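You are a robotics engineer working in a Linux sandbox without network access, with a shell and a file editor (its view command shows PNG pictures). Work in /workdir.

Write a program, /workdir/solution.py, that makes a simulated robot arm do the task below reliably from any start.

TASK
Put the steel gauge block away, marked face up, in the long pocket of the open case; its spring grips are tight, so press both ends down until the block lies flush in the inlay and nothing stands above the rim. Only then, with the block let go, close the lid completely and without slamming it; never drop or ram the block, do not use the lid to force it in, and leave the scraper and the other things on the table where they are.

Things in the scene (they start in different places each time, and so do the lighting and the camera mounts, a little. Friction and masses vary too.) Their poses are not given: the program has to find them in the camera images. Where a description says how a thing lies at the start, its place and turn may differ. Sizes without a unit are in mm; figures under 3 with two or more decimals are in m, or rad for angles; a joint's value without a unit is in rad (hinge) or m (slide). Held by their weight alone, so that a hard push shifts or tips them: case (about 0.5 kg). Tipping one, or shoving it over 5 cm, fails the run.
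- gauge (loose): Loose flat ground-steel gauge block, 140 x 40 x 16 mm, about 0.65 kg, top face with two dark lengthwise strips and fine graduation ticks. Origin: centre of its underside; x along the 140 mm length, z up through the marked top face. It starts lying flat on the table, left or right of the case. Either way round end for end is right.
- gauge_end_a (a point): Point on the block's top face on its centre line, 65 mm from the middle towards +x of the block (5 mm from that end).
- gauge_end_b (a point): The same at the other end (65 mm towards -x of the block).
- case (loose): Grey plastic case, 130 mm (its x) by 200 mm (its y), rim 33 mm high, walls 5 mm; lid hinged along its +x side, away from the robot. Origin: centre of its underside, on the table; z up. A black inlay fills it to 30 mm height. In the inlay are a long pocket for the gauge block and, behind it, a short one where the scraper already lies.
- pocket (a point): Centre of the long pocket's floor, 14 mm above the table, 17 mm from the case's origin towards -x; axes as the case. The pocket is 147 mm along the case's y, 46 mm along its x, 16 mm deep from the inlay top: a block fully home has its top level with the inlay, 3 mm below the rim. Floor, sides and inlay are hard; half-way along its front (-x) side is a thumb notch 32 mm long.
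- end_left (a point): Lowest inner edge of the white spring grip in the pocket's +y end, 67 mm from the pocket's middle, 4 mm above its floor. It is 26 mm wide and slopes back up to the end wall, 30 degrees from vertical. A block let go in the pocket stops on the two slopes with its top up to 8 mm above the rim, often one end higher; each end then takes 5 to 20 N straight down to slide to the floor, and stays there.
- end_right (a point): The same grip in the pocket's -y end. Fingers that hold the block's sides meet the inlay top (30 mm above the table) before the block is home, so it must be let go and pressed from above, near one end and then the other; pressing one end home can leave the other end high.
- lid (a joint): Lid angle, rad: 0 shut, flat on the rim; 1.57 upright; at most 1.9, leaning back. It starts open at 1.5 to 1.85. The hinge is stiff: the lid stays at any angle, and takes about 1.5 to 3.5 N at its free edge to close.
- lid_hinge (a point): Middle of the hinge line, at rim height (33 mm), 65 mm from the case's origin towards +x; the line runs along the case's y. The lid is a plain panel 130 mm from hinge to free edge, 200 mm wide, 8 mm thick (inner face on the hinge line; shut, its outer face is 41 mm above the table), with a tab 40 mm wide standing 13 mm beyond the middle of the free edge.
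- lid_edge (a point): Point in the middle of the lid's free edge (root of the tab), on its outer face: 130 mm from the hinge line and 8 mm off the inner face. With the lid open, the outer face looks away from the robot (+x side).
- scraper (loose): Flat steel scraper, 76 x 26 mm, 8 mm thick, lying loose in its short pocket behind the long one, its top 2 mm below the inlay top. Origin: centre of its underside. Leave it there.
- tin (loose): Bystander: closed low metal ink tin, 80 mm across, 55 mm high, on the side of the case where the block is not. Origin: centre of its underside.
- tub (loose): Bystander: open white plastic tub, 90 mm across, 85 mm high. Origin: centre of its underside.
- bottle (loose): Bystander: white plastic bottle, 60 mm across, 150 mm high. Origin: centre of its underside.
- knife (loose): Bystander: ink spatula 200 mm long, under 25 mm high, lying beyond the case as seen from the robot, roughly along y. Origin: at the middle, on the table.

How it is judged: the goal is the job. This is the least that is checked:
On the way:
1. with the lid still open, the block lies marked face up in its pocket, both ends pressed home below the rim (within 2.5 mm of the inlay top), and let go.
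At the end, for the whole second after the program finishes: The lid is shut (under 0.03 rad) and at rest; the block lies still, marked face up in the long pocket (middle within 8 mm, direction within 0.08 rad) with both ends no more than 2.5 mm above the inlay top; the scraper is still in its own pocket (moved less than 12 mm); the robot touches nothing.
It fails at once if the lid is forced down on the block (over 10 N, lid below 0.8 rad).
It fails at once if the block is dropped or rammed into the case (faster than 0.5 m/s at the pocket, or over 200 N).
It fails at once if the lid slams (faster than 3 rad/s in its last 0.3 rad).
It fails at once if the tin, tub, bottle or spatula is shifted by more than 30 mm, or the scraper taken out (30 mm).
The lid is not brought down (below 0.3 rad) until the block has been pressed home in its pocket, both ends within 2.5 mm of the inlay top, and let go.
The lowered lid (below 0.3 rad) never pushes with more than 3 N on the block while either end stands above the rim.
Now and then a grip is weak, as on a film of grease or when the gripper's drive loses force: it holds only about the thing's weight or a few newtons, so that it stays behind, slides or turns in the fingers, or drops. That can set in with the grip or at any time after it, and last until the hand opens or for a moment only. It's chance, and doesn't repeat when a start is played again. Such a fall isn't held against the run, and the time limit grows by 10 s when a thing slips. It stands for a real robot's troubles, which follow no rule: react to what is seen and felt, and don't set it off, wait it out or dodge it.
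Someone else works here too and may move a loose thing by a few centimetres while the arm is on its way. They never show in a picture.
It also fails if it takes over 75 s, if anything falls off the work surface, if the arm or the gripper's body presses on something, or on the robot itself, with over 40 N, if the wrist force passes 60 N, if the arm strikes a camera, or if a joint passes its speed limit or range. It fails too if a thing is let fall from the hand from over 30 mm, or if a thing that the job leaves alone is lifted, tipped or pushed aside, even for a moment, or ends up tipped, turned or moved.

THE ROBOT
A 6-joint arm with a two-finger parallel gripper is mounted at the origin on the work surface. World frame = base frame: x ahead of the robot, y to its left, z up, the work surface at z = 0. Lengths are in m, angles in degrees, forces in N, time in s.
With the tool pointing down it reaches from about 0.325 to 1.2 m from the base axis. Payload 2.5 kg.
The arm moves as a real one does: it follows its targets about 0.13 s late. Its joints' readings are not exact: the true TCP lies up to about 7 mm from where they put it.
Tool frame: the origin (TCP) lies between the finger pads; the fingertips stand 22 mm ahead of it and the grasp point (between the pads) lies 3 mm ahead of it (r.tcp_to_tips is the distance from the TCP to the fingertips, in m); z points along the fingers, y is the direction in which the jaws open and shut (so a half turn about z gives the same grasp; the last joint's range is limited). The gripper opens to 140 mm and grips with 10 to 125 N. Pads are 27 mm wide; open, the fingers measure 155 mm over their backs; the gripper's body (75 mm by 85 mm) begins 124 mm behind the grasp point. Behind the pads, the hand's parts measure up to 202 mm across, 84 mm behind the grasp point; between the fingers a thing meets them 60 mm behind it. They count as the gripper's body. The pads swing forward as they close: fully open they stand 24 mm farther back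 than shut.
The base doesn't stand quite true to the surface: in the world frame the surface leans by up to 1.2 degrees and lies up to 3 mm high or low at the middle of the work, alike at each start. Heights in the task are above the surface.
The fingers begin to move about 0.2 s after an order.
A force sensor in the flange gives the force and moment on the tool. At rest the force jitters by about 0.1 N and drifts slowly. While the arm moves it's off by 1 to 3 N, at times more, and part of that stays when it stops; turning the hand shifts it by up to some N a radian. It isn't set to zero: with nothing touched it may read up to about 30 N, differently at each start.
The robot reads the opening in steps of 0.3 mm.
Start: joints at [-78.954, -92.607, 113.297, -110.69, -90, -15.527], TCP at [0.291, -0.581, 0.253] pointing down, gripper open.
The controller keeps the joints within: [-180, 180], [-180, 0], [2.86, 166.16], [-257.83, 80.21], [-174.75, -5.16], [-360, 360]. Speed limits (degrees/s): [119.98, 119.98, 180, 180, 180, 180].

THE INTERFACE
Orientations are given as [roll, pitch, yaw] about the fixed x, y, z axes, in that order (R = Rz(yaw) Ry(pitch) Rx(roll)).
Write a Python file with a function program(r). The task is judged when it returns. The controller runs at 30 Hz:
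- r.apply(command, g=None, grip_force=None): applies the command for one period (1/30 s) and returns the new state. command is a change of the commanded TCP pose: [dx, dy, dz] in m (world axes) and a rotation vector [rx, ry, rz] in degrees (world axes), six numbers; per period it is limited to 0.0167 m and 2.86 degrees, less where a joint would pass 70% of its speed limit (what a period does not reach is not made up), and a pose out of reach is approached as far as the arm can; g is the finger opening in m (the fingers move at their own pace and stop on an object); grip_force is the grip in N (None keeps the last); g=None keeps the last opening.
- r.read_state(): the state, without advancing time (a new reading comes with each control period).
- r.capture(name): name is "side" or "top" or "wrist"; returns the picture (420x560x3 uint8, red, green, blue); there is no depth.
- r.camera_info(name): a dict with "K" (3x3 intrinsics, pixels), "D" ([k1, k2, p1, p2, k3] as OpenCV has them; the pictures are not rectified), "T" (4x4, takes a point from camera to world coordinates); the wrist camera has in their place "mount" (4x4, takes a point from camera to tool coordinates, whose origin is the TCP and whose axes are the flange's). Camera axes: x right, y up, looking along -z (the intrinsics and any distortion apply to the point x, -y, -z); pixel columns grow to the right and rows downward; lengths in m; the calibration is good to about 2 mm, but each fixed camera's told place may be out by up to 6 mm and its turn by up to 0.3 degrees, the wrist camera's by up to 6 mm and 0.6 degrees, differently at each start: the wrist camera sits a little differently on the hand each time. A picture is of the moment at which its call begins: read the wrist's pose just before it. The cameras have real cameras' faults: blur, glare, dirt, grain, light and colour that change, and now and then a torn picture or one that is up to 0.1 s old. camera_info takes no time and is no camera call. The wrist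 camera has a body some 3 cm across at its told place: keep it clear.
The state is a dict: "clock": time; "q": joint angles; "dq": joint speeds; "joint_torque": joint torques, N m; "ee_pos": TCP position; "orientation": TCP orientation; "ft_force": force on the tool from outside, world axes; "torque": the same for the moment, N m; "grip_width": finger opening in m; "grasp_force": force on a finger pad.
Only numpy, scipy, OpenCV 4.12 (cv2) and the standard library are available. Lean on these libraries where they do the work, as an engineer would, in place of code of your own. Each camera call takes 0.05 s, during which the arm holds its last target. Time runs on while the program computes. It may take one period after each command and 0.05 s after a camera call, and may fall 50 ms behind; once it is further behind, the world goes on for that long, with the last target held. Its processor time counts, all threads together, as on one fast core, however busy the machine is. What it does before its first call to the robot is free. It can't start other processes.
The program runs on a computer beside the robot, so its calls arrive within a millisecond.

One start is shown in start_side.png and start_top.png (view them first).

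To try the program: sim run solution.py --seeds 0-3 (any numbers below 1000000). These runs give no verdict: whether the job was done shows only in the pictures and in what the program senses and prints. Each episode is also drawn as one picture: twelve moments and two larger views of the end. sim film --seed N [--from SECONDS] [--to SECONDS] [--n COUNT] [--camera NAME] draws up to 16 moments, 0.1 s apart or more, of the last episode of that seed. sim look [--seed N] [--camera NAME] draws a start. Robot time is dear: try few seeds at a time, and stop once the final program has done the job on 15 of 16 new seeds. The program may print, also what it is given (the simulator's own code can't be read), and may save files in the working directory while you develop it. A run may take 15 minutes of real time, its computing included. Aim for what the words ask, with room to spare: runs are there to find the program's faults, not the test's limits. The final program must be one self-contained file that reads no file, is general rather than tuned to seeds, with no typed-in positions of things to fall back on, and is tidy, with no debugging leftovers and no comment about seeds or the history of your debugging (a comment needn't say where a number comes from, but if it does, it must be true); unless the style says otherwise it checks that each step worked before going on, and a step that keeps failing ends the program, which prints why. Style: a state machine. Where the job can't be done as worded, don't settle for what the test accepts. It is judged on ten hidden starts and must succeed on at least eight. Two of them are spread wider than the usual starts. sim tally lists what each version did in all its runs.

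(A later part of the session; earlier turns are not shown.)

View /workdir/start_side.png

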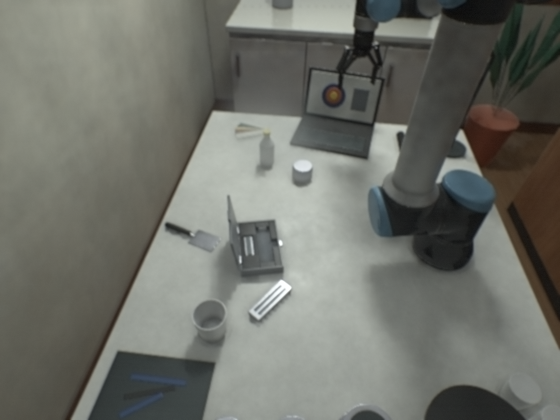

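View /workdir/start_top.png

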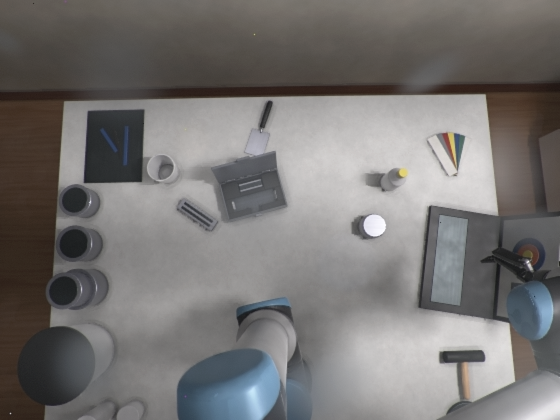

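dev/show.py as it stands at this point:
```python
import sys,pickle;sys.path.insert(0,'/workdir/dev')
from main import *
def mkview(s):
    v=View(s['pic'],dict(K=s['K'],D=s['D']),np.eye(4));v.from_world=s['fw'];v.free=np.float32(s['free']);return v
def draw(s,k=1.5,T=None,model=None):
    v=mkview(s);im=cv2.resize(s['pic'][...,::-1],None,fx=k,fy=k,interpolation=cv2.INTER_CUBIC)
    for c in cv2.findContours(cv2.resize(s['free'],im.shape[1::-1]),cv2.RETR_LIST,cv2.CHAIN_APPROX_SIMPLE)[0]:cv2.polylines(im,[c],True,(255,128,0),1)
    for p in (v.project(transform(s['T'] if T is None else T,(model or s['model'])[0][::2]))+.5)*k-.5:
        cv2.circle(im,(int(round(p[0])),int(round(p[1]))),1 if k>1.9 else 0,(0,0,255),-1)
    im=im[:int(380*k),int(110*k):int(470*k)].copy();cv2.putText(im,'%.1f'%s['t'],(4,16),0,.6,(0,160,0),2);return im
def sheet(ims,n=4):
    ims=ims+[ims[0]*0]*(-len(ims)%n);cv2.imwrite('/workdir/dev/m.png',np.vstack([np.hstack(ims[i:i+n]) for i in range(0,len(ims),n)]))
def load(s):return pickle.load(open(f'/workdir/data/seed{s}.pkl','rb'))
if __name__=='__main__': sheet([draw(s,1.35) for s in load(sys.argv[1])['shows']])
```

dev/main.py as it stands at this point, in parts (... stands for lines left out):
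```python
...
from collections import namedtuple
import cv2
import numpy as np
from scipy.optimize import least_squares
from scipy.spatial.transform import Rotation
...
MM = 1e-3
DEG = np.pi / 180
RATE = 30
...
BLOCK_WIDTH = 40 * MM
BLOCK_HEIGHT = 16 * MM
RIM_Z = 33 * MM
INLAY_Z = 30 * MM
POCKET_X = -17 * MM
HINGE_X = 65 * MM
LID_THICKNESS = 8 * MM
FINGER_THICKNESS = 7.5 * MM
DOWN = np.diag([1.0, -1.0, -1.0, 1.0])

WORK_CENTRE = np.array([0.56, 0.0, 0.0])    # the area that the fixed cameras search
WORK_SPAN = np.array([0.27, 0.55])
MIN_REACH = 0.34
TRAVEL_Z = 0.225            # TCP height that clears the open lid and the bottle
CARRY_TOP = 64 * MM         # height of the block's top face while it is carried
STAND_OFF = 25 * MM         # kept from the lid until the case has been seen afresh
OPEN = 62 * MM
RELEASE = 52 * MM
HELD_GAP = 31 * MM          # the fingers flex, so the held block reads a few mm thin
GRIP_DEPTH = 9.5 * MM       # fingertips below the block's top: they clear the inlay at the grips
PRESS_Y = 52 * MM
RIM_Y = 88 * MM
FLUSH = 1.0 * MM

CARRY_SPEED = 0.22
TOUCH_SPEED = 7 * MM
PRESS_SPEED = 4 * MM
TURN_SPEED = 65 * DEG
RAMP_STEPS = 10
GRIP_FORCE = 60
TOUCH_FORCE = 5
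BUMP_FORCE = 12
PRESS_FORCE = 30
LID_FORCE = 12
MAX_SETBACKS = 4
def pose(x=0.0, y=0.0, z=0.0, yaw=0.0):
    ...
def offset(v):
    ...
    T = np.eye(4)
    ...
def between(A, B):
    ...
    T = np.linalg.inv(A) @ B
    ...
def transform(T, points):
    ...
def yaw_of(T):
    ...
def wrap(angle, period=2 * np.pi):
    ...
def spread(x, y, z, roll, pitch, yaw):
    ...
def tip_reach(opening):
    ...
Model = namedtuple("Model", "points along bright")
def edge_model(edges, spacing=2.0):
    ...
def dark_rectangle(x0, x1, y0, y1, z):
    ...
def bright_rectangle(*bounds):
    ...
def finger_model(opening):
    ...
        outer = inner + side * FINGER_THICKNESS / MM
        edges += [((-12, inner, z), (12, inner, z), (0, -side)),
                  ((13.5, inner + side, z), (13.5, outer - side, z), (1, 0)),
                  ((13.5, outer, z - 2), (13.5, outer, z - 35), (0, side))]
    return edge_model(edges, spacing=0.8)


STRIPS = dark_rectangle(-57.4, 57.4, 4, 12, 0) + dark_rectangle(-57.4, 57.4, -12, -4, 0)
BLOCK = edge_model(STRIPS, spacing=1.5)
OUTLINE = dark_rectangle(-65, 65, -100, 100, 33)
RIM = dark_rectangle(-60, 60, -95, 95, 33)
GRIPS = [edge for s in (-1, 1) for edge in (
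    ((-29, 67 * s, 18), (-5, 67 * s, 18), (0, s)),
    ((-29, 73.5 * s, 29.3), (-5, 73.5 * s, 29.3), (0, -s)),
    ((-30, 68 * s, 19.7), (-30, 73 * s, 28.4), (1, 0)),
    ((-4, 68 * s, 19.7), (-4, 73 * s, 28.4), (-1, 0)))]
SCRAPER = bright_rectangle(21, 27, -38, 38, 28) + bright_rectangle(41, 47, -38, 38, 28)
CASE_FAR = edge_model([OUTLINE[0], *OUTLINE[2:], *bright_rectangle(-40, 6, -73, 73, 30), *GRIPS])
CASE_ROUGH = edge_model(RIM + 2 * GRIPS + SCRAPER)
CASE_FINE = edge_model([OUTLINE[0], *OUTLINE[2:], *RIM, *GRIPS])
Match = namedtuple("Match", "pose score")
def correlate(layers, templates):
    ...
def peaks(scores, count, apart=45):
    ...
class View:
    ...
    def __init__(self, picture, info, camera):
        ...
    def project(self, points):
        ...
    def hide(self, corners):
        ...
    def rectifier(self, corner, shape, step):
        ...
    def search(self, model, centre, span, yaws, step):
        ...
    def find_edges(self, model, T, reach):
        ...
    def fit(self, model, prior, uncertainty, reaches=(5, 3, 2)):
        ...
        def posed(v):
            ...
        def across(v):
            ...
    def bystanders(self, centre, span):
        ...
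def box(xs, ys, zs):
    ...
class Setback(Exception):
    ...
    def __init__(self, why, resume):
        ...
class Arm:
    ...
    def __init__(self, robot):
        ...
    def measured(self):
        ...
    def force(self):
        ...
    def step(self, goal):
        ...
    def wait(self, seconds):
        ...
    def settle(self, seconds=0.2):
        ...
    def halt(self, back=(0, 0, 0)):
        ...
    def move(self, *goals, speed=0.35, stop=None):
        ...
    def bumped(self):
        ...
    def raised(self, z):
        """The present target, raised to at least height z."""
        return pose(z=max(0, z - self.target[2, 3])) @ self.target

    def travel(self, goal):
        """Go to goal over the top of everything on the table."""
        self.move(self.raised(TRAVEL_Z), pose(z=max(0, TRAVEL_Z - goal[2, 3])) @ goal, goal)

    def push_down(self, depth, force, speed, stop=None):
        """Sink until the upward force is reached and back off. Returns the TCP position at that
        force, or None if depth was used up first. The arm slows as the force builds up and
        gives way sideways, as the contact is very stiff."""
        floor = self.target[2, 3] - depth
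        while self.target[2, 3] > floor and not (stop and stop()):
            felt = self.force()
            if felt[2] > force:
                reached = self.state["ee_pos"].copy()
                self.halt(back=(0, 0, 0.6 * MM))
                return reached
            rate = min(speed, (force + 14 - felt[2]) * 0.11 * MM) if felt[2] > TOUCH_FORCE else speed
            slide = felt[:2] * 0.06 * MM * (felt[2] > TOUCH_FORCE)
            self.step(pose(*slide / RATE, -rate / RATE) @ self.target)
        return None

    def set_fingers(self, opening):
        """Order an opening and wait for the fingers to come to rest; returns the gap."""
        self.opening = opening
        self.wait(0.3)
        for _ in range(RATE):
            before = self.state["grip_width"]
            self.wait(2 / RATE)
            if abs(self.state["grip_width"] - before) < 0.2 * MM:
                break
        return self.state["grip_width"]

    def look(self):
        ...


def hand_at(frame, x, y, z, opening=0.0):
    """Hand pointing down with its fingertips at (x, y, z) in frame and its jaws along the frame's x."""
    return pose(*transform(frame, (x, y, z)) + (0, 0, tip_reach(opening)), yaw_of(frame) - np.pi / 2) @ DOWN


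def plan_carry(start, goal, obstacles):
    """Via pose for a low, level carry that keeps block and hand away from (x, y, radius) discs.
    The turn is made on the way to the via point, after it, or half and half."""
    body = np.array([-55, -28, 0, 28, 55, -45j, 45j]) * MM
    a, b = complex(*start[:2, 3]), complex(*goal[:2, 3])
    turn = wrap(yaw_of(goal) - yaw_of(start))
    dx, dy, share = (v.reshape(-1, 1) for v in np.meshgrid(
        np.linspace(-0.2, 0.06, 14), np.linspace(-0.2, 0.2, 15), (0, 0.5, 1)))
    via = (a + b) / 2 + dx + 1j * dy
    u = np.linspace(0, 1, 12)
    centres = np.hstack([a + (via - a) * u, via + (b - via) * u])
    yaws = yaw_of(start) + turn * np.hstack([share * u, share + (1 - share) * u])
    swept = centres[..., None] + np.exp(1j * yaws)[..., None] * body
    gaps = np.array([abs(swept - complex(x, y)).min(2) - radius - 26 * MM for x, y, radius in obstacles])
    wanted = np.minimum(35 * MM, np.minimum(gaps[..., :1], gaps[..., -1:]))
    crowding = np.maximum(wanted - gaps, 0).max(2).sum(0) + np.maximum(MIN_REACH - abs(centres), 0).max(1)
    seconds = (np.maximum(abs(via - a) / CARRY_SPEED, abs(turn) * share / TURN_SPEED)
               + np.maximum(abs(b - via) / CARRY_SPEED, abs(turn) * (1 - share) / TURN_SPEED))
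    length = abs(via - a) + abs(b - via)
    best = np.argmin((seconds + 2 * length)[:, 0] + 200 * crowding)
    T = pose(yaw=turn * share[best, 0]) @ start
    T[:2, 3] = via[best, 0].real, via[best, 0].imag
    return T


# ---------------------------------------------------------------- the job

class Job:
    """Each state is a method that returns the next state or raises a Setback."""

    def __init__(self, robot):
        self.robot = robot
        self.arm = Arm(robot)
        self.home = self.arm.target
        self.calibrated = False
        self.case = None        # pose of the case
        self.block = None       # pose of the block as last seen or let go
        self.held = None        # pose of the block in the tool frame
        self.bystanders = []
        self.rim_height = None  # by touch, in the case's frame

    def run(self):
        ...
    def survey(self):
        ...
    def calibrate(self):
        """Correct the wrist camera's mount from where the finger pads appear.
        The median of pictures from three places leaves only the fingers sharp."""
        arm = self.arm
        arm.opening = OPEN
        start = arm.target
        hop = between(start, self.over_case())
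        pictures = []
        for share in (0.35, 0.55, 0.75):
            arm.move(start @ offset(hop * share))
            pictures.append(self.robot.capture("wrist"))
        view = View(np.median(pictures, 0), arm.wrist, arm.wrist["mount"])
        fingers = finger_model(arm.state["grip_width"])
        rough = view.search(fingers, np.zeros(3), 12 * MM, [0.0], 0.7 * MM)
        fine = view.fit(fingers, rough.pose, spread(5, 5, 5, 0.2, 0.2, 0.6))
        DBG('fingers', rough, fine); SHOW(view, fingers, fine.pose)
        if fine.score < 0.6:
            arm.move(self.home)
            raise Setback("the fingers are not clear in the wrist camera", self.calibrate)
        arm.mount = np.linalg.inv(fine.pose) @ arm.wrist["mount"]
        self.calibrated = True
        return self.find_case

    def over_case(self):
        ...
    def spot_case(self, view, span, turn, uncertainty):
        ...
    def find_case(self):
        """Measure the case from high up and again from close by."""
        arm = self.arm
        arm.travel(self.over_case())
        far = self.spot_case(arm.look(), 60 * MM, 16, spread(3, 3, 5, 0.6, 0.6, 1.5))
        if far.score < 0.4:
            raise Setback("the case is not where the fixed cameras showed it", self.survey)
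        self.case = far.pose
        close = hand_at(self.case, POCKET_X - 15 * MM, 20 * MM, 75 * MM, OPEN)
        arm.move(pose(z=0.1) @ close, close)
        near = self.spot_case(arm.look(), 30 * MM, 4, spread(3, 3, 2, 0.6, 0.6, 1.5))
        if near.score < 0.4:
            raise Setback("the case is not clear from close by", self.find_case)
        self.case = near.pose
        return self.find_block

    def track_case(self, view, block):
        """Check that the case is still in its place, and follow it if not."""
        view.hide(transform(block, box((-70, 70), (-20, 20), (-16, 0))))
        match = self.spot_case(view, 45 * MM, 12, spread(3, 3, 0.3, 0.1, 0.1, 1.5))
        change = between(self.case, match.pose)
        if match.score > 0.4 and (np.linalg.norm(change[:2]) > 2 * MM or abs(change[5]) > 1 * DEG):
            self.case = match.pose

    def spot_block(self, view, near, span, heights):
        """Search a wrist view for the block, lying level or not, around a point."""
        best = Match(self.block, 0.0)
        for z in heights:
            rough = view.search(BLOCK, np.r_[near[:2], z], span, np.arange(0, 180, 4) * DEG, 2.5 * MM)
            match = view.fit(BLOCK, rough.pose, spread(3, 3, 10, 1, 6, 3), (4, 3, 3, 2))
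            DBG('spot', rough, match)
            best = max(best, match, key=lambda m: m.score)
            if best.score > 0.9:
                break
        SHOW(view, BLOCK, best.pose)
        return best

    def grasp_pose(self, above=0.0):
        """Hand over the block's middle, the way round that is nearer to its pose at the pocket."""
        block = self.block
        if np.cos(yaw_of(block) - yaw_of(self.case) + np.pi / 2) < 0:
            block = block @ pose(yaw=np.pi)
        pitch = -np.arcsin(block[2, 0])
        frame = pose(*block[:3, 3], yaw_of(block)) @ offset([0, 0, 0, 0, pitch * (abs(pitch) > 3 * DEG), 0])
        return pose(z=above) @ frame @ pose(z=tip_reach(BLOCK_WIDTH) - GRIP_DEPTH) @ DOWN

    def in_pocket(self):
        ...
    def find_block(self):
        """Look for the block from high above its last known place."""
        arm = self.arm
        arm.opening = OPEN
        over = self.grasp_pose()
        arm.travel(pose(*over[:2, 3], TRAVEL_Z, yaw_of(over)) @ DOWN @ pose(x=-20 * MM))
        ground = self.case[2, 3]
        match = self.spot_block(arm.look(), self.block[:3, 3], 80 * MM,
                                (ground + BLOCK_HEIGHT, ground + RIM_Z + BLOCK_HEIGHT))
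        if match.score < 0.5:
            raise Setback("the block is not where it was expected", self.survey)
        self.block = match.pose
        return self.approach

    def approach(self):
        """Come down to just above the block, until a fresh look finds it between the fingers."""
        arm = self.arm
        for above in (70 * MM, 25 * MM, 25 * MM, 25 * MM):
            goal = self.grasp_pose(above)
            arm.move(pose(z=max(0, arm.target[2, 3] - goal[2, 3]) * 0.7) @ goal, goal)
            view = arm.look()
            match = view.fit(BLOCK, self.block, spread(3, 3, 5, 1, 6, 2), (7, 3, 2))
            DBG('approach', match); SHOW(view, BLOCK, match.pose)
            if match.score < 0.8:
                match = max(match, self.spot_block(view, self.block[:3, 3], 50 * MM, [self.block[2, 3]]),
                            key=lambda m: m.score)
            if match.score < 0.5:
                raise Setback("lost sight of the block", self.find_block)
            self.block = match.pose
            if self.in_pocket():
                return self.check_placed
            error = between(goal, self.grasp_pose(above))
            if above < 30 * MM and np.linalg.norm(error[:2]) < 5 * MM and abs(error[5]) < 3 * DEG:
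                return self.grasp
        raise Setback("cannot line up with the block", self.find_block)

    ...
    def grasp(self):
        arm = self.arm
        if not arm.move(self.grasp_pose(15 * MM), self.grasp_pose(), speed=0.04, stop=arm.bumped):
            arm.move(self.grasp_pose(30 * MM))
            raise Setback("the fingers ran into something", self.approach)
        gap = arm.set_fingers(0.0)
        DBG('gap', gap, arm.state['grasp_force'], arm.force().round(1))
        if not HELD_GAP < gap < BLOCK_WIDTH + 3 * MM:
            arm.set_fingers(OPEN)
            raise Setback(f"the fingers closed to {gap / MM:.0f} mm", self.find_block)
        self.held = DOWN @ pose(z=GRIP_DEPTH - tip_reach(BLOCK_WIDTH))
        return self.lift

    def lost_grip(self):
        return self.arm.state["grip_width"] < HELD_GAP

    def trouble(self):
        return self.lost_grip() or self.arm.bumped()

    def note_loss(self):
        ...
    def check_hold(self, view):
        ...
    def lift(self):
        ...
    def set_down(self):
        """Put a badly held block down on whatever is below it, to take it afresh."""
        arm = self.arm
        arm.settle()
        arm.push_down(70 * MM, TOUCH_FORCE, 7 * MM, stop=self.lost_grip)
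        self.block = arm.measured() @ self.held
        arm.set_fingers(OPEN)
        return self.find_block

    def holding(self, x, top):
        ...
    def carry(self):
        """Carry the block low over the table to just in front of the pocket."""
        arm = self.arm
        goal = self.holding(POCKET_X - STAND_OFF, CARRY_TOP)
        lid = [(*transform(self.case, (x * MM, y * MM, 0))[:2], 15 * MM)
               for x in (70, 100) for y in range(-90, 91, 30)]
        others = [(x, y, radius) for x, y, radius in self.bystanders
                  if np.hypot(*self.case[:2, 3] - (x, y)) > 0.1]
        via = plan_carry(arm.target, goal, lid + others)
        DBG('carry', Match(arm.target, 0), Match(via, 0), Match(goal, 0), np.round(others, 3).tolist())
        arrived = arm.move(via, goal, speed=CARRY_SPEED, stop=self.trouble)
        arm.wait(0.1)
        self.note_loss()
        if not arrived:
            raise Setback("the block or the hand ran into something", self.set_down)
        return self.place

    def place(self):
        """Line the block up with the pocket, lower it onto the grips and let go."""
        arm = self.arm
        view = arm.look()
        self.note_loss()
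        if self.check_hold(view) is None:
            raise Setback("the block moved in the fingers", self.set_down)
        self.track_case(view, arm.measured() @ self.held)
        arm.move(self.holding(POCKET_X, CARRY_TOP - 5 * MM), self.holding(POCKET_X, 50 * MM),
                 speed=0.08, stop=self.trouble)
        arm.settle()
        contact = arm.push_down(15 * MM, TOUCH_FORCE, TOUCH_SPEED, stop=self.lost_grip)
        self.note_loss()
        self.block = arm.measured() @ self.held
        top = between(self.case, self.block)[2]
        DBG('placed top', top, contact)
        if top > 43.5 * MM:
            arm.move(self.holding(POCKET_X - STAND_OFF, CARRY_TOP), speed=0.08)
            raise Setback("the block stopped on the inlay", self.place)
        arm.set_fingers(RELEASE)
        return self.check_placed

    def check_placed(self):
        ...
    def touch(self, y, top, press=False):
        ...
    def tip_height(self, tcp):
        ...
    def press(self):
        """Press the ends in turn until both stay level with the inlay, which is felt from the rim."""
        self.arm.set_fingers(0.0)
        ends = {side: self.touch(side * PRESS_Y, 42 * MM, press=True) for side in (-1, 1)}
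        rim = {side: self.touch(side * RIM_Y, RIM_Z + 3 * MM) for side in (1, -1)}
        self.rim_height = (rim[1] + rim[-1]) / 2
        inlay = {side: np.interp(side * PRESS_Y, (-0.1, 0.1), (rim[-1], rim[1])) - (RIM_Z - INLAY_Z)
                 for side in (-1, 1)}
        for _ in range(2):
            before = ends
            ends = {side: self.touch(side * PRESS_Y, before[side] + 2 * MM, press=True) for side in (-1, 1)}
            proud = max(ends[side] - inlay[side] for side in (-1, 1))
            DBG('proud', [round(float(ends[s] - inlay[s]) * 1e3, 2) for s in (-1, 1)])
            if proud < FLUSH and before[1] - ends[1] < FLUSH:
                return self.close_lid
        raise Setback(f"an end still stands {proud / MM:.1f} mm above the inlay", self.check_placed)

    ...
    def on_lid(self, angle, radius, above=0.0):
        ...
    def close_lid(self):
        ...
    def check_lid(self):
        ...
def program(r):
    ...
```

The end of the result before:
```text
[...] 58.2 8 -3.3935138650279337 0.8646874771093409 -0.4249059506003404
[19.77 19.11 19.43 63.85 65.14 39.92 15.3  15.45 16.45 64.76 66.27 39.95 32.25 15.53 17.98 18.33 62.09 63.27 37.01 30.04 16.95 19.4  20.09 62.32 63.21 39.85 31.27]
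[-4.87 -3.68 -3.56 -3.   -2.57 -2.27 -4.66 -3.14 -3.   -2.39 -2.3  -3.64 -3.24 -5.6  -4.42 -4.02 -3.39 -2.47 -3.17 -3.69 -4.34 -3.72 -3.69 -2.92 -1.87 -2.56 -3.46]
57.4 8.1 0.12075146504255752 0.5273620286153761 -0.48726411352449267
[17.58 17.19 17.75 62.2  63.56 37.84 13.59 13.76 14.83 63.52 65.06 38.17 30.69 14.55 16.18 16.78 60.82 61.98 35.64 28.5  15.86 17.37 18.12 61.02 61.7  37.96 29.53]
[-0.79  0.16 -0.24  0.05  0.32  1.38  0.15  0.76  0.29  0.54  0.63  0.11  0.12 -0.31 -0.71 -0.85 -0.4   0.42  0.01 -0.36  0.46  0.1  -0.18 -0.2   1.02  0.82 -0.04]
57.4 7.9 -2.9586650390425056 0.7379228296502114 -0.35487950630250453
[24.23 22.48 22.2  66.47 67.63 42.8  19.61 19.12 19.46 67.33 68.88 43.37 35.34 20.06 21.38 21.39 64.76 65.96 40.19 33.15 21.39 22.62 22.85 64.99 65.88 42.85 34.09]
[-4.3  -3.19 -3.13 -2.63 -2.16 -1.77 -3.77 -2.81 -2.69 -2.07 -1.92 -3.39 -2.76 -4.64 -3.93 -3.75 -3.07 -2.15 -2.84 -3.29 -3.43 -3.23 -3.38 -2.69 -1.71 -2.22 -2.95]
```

```bash
cd /workdir/dev; cat > t5.py <<'E'
from show import *
import glob
info=pickle.load(open(sorted(glob.glob('../data/s_*'))[0],'rb'))['top'][1]
out=[]
for s in range(2,50):
    v=View(cv2.imread(f'../data/top/{s}.png')[...,::-1].copy(),info,info['T'])
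    c=v.search(CASE_FAR, WORK_CENTRE, WORK_SPAN * (1, 0.7),np.arange(-48, 49, 6) * DEG, 4 * MM)
    b=v.search(BLOCK, WORK_CENTRE + (0, 0, BLOCK_HEIGHT), WORK_SPAN,np.arange(0, 180, 6) * DEG, 3 * MM)
    o=v.bystanders(WORK_CENTRE,WORK_SPAN);out.append((s,c,b,o))
    Bi=np.linalg.inv(b.pose)
    def gap(x,y,r):
        p=abs(transform(Bi,(x,y,0)));return np.hypot(max(p[0]-.018,0),max(p[1]-.065,0))-r
    g=min((gap(*q),q[2],np.hypot(q[0]-b.pose[0,3],q[1]-b.pose[1,3])) for q in o)
    l=min(gap(*transform(c.pose,(x,y,0))[:2],0) for x in (.06,.08,.1) for y in(-.1,.1))
    print(s,'case %.2f block %.2f  hand-bystander %.0f (r%.0f, d%.0f) hand-lid %.0f'%(c.score,b.score,g[0]*1e3,g[1]*1e3,g[2]*1e3,l*1e3),len(o))
pickle.dump([(s,c.pose,b.pose,o) for s,c,b,o in out],open('../data/layouts.pkl','wb'))
E
python3 t5.py
```

```text
2 case 0.67 block 0.78  hand-bystander 142 (r30, d195) hand-lid 210 4
3 case 0.57 block 0.81  hand-bystander 69 (r30, d166) hand-lid 159 3
4 case 0.66 block 0.76  hand-bystander 83 (r45, d178) hand-lid 386 4
5 case 0.73 block 0.79  hand-bystander 5 (r30, d97) hand-lid 259 4
6 case 0.78 block 0.82  hand-bystander 97 (r30, d152) hand-lid 255 4
7 case 0.53 block 0.76  hand-bystander 157 (r45, d231) hand-lid 335 3
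8 case 0.74 block 0.81  hand-bystander 208 (r30, d276) hand-lid 294 4
9 case 0.69 block 0.75  hand-bystander 48 (r30, d137) hand-lid 274 5
10 case 0.71 block 0.75  hand-bystander 138 (r30, d197) hand-lid 266 4
11 case 0.66 block 0.74  hand-bystander 113 (r45, d182) hand-lid 217 4
12 case 0.65 block 0.80  hand-bystander 106 (r45, d218) hand-lid 87 4
13 case 0.67 block 0.70  hand-bystander 118 (r45, d202) hand-lid 177 4
14 case 0.60 block 0.80  hand-bystander 113 (r30, d165) hand-lid 303 4
15 case 0.59 block 0.83  hand-bystander 163 (r45, d273) hand-lid 174 4
16 case 0.65 block 0.77  hand-bystander 95 (r45, d160) hand-lid 388 4
17 case 0.72 block 0.80  hand-bystander 137 (r45, d200) hand-lid 132 3
18 case 0.73 block 0.78  hand-bystander 117 (r45, d215) hand-lid 261 4
19 case 0.69 block 0.80  hand-bystander 43 (r45, d153) hand-lid 267 4
20 case 0.72 block 0.79  hand-bystander 60 (r30, d149) hand-lid 207 4
21 case 0.68 block 0.80  hand-bystander 190 (r45, d302) hand-lid 333 4
22 case 0.47 block 0.83  hand-bystander 170 (r45, d240) hand-lid 179 3
23 case 0.54 block 0.78  hand-bystander 38 (r30, d135) hand-lid 137 4
24 case 0.60 block 0.80  hand-bystander 59 (r30, d143) hand-lid 329 4
25 case 0.50 block 0.80  hand-bystander 148 (r30, d239) hand-lid 237 4
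26 case 0.73 block 0.80  hand-bystander -12 (r45, d99) hand-lid 216 4
27 case 0.68 block 0.81  hand-bystander 97 (r45, d193) hand-lid 179 4
28 case 0.57 block 0.80  hand-bystander 137 (r45, d240) hand-lid 178 4
29 case 0.62 block 0.76  hand-bystander 136 (r45, d248) hand-lid 223 3
30 case 0.67 block 0.83  hand-bystander 62 (r30, d153) hand-lid 62 4
31 case 0.74 block 0.79  hand-bystander -2 (r45, d109) hand-lid 263 4
32 case 0.70 block 0.78  hand-bystander 162 (r30, d236) hand-lid 70 4
33 case 0.73 block 0.78  hand-bystander 53 (r45, d165) hand-lid 285 4
34 case 0.64 block 0.81  hand-bystander 137 (r30, d194) hand-lid 234 4
35 case 0.66 block 0.81  hand-bystander 77 (r30, d174) hand-lid 226 4
36 case 0.58 block 0.82  hand-bystander 62 (r45, d149) hand-lid 339 4
37 case 0.73 block 0.80  hand-bystander 121 (r30, d176) hand-lid 103 4
38 case 0.53 block 0.80  hand-bystander 230 (r45, d325) hand-lid 375 4
39 case 0.40 block 0.66  hand-bystander 134 (r30, d223) hand-lid 248 4
40 case 0.67 block 0.79  hand-bystander 159 (r30, d251) hand-lid 251 4
41 case 0.40 block 0.76  hand-bystander 194 (r30, d289) hand-lid 283 4
42 case 0.44 block 0.77  hand-bystander 124 (r45, d206) hand-lid 234 4
43 case 0.72 block 0.80  hand-bystander 155 (r45, d266) hand-lid 236 4
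44 case 0.51 block 0.82  hand-bystander 223 (r30, d319) hand-lid 181 4
45 case 0.65 block 0.81  hand-bystander 102 (r45, d165) hand-lid 181 5
46 case 0.75 block 0.71  hand-bystander 108 (r45, d219) hand-lid 212 4
47 case 0.49 block 0.78  hand-bystander 89 (r45, d196) hand-lid 321 4
48 case 0.65 block 0.78  hand-bystander 106 (r30, d157) hand-lid 56 3
49 case 0.57 block 0.77  hand-bystander 76 (r45, d157) hand-lid 243 4
```

```bash
cd /workdir; python3 - <<'E'
s=open('dev/main.py').read()
def rep(a,b,n=1):
    global s
    assert s.count(a)>=1,a
    s=s.replace(a,b)
def cut(a,b,new):
    global s
    i=s.index(a);j=s.index(b,i);s=s[:i]+new+s[j:]
rep("dark_rectangle(-57.4, 57.4, 4, 12, 0) + dark_rectangle(-57.4, 57.4, -12, -4, 0)","dark_rectangle(-57, 57, 4, 12, 0.6) + dark_rectangle(-57, 57, -12, -4, 0.6)")
rep("OPEN = 62 * MM\nRELEASE = 52 * MM\n","WIDE = 62 * MM              # finger opening for looking at the case\nOPEN = 52 * MM              # finger opening around the block\n")
rep("        arm.opening = OPEN\n        start = arm.target","        arm.opening = WIDE\n        start = arm.target")
rep("75 * MM, OPEN)","75 * MM, WIDE)")
rep("set_fingers(RELEASE)","set_fingers(OPEN)")
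cut("    def push_down(","    def set_fingers",'''    def push_down(self, depth, force, speed, stop=None):
        """Sink until the upward force is reached, then back off. Returns the TCP position at that
        force, or None if depth was used up first. The contact is very stiff, so the arm slows as
        the force builds up; it also steers against the sideways give of its loaded joints."""
        line = self.target[:2, 3]
        floor = self.target[2, 3] - depth
        while self.target[2, 3] > floor and not (stop and stop()):
            felt, tcp = self.force()[2], self.state["ee_pos"]
            if felt > force:
                self.step(pose(*np.r_[line, tcp[2] + 0.5 * MM] - self.target[:3, 3]) @ self.target)
                return tcp
            rate = min(speed, (force + 14 - felt) * 0.11 * MM) if felt > TOUCH_FORCE else speed
            self.step(pose(*0.25 * (line - tcp[:2]), -rate / RATE) @ self.target)
        return None

''')
cut("    def halt(","    def move(",'''    def halt(self):
        """Stop where the arm is now, rather than where it was sent."""
        self.step(pose(*self.state["ee_pos"] - self.target[:3, 3]) @ self.target)

''')
cut("def plan_carry(","# ---------------------------------------------------------------- the job",'''def plan_carry(start, goal, held, case, obstacles):
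    """Via pose for a low, level carry that keeps block and hand away from (x, y, radius) discs.
    The turn is made on the way to the via point, after it, or half and half. Paths along the
    case's front wall cost extra, as a block that fell there could roll over."""
    body = np.r_[np.linspace(-55, 55, 5) * MM + held[0, 3], -45j * MM, 45j * MM]
    a, b = complex(*start[:2, 3]), complex(*goal[:2, 3])
    turn = wrap(yaw_of(goal) - yaw_of(start))
    dx, dy, share = (v.reshape(-1, 1) for v in np.meshgrid(
        np.linspace(-0.2, 0.1, 16), np.linspace(-0.2, 0.2, 15), (0, 0.5, 1)))
    via = (a + b) / 2 + dx + 1j * dy
    u = np.linspace(0, 1, 12)
    centres = np.hstack([a + (via - a) * u, via + (b - via) * u])
    yaws = yaw_of(start) + turn * np.hstack([share * u, share + (1 - share) * u])
    swept = centres[..., None] + np.exp(1j * yaws)[..., None] * body
    gaps = np.array([abs(swept - complex(x, y)).min(2) - radius - 26 * MM for x, y, radius in obstacles])
    wanted = np.minimum(35 * MM, np.minimum(gaps[..., :1], gaps[..., -1:]))
    crowding = np.maximum(wanted - gaps, 0).max(2).sum(0) + np.maximum(MIN_REACH - abs(centres), 0).max(1)
    legs = np.hstack([np.maximum(abs(via - a) / CARRY_SPEED, abs(turn) * share / TURN_SPEED),
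                      np.maximum(abs(b - via) / CARRY_SPEED, abs(turn) * (1 - share) / TURN_SPEED)])
    local = (centres - complex(*case[:2, 3])) * np.exp(-1j * yaw_of(case))
    on_wall = (abs(local.real + 70 * MM) < 18 * MM) & (abs(local.imag) < 140 * MM)
    seconds = (np.repeat(legs, len(u), 1) * (1 + 2 * on_wall)).sum(1) / len(u)
    best = np.argmin(seconds + 2 * (abs(via - a) + abs(b - via))[:, 0] + 200 * crowding)
    T = pose(yaw=turn * share[best, 0]) @ start
    T[:2, 3] = via[best, 0].real, via[best, 0].imag
    return T


''')
cut("    def grasp_pose(","    def lost_grip",'''    def obstacles(self):
        """Tall things as (x, y, radius) discs: the open lid and the bystanders."""
        lid = [(*transform(self.case, (x * MM, y * MM, 0))[:2], 15 * MM)
               for x in (70, 100) for y in range(-90, 91, 30)]
        return lid + [(x, y, radius) for x, y, radius in self.bystanders
                      if np.hypot(*self.case[:2, 3] - (x, y)) > 0.1]

    def block_frame(self):
        """The block's pose, the way round that needs the smaller turn to the pocket, without roll
        and with its pitch only where it clearly leans on something."""
        block = self.block
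        if np.sin(yaw_of(block) - yaw_of(self.case)) > 0:
            block = block @ pose(yaw=np.pi)
        pitch = -np.arcsin(block[2, 0])
        return pose(*block[:3, 3], yaw_of(block)) @ offset([0, 0, 0, 0, pitch * (abs(pitch) > 3 * DEG), 0])

    def choose_grip(self):
        """Grip the middle, or as far from it as it takes for the knuckles to clear the bystanders."""
        discs = np.array(self.obstacles())
        local = transform(np.linalg.inv(self.block_frame()), discs * (1, 1, 0))
        shifts = np.linspace(-25, 25, 11)[:, None] * MM
        gaps = np.hypot(np.maximum(abs(local[:, 0] - shifts) - 16 * MM, 0),
                        np.maximum(abs(local[:, 1]) - OPEN / 2 - 32 * MM, 0)) - discs[:, 2]
        self.grip_shift = shifts[np.argmax(np.minimum(gaps.min(1), 20 * MM) - 0.1 * abs(shifts[:, 0])), 0]
        DBG('grip shift', self.grip_shift, gaps.min(1).round(3))

    def grasp_pose(self, above=0.0):
        reach = tip_reach(BLOCK_WIDTH) - GRIP_DEPTH
        return pose(z=above) @ self.block_frame() @ pose(x=self.grip_shift, z=reach) @ DOWN

    def off_pocket(self):
        """How far the block's ends are from the pocket: across it, along it, and the higher one's height."""
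        ends = transform(np.linalg.inv(self.case) @ self.block, [(-70 * MM, 0, 0), (70 * MM, 0, 0)])
        DBG('ends', (ends * 1e3).round(1).tolist())
        return np.array([abs(ends[:, 0] - POCKET_X).max(), abs(ends[:, 1].mean()), ends[:, 2].max()])

    def find_block(self):
        """Look for the block from high above its last known place, on the table or on the case."""
        arm = self.arm
        arm.opening = OPEN
        arm.travel(pose(*self.block[:2, 3], TRAVEL_Z, yaw_of(self.block_frame())) @ DOWN @ pose(x=-20 * MM))
        ground = self.case[2, 3]
        match = self.spot_block(arm.look(), 80 * MM, (ground + BLOCK_HEIGHT, ground + INLAY_Z + BLOCK_HEIGHT))
        if match.score < 0.5:
            raise Setback("the block is not where it was expected", self.survey)
        self.block = match.pose
        return self.check_placed if (self.off_pocket() < np.array([6, 8, 50]) * MM).all() else self.approach

    def approach(self):
        """Come down to just above the block, until a fresh look finds it between the fingers."""
        arm = self.arm
        arm.opening = OPEN
        for above in (90 * MM, 25 * MM, 25 * MM, 25 * MM):
            self.choose_grip()
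            goal = self.grasp_pose(above)
            level = max(arm.target[2, 3], goal[2, 3])
            arm.move(arm.raised(level), pose(z=level - goal[2, 3]) @ goal, goal, speed=0.25)
            view = arm.look()
            match = view.fit(BLOCK, self.block, spread(3, 3, 5, 1, 6, 2), (7, 3, 2))
            DBG('approach', match); SHOW(view, BLOCK, match.pose)
            if match.score < 0.8:
                match = max(match, self.spot_block(view, 50 * MM, [self.block[2, 3]]), key=lambda m: m.score)
            if match.score < 0.5:
                raise Setback("lost sight of the block", self.find_block)
            self.block = match.pose
            error = between(goal, self.grasp_pose(above))
            if above < 30 * MM and np.linalg.norm(error[:2]) < 4 * MM and abs(error[5]) < 3 * DEG:
                return self.grasp
        raise Setback("cannot line up with the block", self.find_block)

    # ---- moving the block

    def grasp(self):
        """Sink the fingers past the block's top, as deep as wanted or as they will go, and close."""
        arm = self.arm
        arm.move(self.grasp_pose(GRIP_DEPTH + 3 * MM), speed=0.06)
        arm.push_down(GRIP_DEPTH + 3 * MM, TOUCH_FORCE, 10 * MM)
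        depth = GRIP_DEPTH - (arm.target[2, 3] - self.grasp_pose()[2, 3])
        if depth < 4 * MM:
            raise Setback("the fingers came down on something", self.approach)
        gap = arm.set_fingers(0.0)
        DBG('gap', gap, depth, arm.state['grasp_force'], arm.force().round(1))
        if not HELD_GAP < gap < BLOCK_WIDTH + 3 * MM:
            arm.set_fingers(OPEN)
            raise Setback(f"the fingers closed to {gap / MM:.0f} mm", self.find_block)
        self.held = DOWN @ pose(x=-self.grip_shift, z=depth - tip_reach(BLOCK_WIDTH))
        return self.lift

''')
rep("def spot_block(self, view, near, span, heights):","def spot_block(self, view, span, heights):")
rep("around a point.","around its last known place.")
rep("np.r_[near[:2], z]","np.r_[self.block[:2, 3], z]")
cut("        lid = [(*transform(self.case, (x * MM, y * MM, 0))[:2], 15 * MM)\n               for x in (70, 100) for y in range(-90, 91, 30)]\n        others","        arrived =",'''        via = plan_carry(arm.target, goal, self.held, self.case, self.obstacles())
        DBG('carry', Match(arm.target, 0), Match(via, 0), Match(goal, 0))
''')
rep('''        self.block = match.pose
        self.track_case(view, self.block)
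        if match.score < 0.5 or not self.in_pocket():
            raise Setback("the block is not in the pocket", self.find_block)
''','''        if match.score < 0.5:
            raise Setback("the block is not where it was let go", self.find_block)
        self.block = match.pose
        self.track_case(view, self.block)
        if (self.off_pocket() > np.array([4, 4.5, 44]) * MM).any():
            raise Setback("the block has not gone into the pocket", self.approach)
''')
rep('''        ends = {side: self.touch(side * PRESS_Y, 42 * MM, press=True) for side in (-1, 1)}
''','''        ends = {side: self.touch(side * PRESS_Y, 45 * MM, press=True) for side in (-1, 1)}
        if max(ends.values()) > 38 * MM:
            raise Setback("the block is caught on the pocket's edge", self.approach)
''')
rep("        self.bystanders = []\n","        self.grip_shift = 0.0   # where it is gripped, from its middle\n        self.bystanders = []\n")
open('dev/main.py','w').write(s)
E
cat > dev/extra.py <<'E'
_ck=Job.check_lid
LIDM=edge_model(dark_rectangle(-65,65,-100,100,41))
def check_lid(self):
    n=_ck(self);arm=self.arm
    arm.move(self.over_case());v=arm.look()
    r=v.search(LIDM,self.case[:3,3],30*MM,yaw_of(self.case)+np.arange(-6,7,2)*DEG,1.5*MM)
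    m=v.fit(LIDM,r.pose,spread(3,3,1,.2,.2,2),(3,2));DBG('CASE SHIFT',fmt(between(self.case0,m.pose)),m.score);SHOW(v,LIDM,m.pose)
    return n
Job.check_lid=check_lid
_fc=Job.find_case
def find_case(self):
    n=_fc(self);self.case0=self.case;return n
Job.find_case=find_case
E
cd dev; cat > t6.py <<'E'
from show import *
import main;main.DBG=lambda *a:None
ims=[]
for s,c,b,o in pickle.load(open('../data/layouts.pkl','rb')):
    j=Job.__new__(Job);j.case=c;j.block=b;j.bystanders=o;j.choose_grip();j.held=DOWN@pose(x=-j.grip_shift,z=-.011)
    st=j.grasp_pose(.048);g=j.holding(POCKET_X-STAND_OFF,CARRY_TOP);via=plan_carry(st,g,j.held,c,j.obstacles())
    im=np.full((250,320,3),255,np.uint8);P=lambda p:np.int32(np.c_[160-np.atleast_2d(p)[:,1]*320,250-(np.atleast_2d(p)[:,0]-.15)*320]*16)
    rect=lambda T,x,y,col:cv2.polylines(im,[P(transform(T,[(-x,-y,0),(x,-y,0),(x,y,0),(-x,y,0)]))],True,col,1,cv2.LINE_AA,4)
    for A,B in((st,via),(via,g)):
        for u in np.linspace(0,1,5):
            T=A@offset(between(A,B)*u);rect(T@j.held,.07,.02,(200,100,0));rect(T,.016,.06,(0,180,0))
    rect(c,.065,.1,(0,0,0))
    for x,y,r in j.obstacles():cv2.circle(im,P([x,y,0])[0].tolist(),int(r*320*16),(0,0,255),1,cv2.LINE_AA,4)
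    cv2.putText(im,'%d %.0f'%(s,j.grip_shift*1e3),(4,240),0,.5,(0,0,0));ims.append(im[20:])
sheet(ims,6)
E
python3 t6.py
```

View /workdir/dev/m.png

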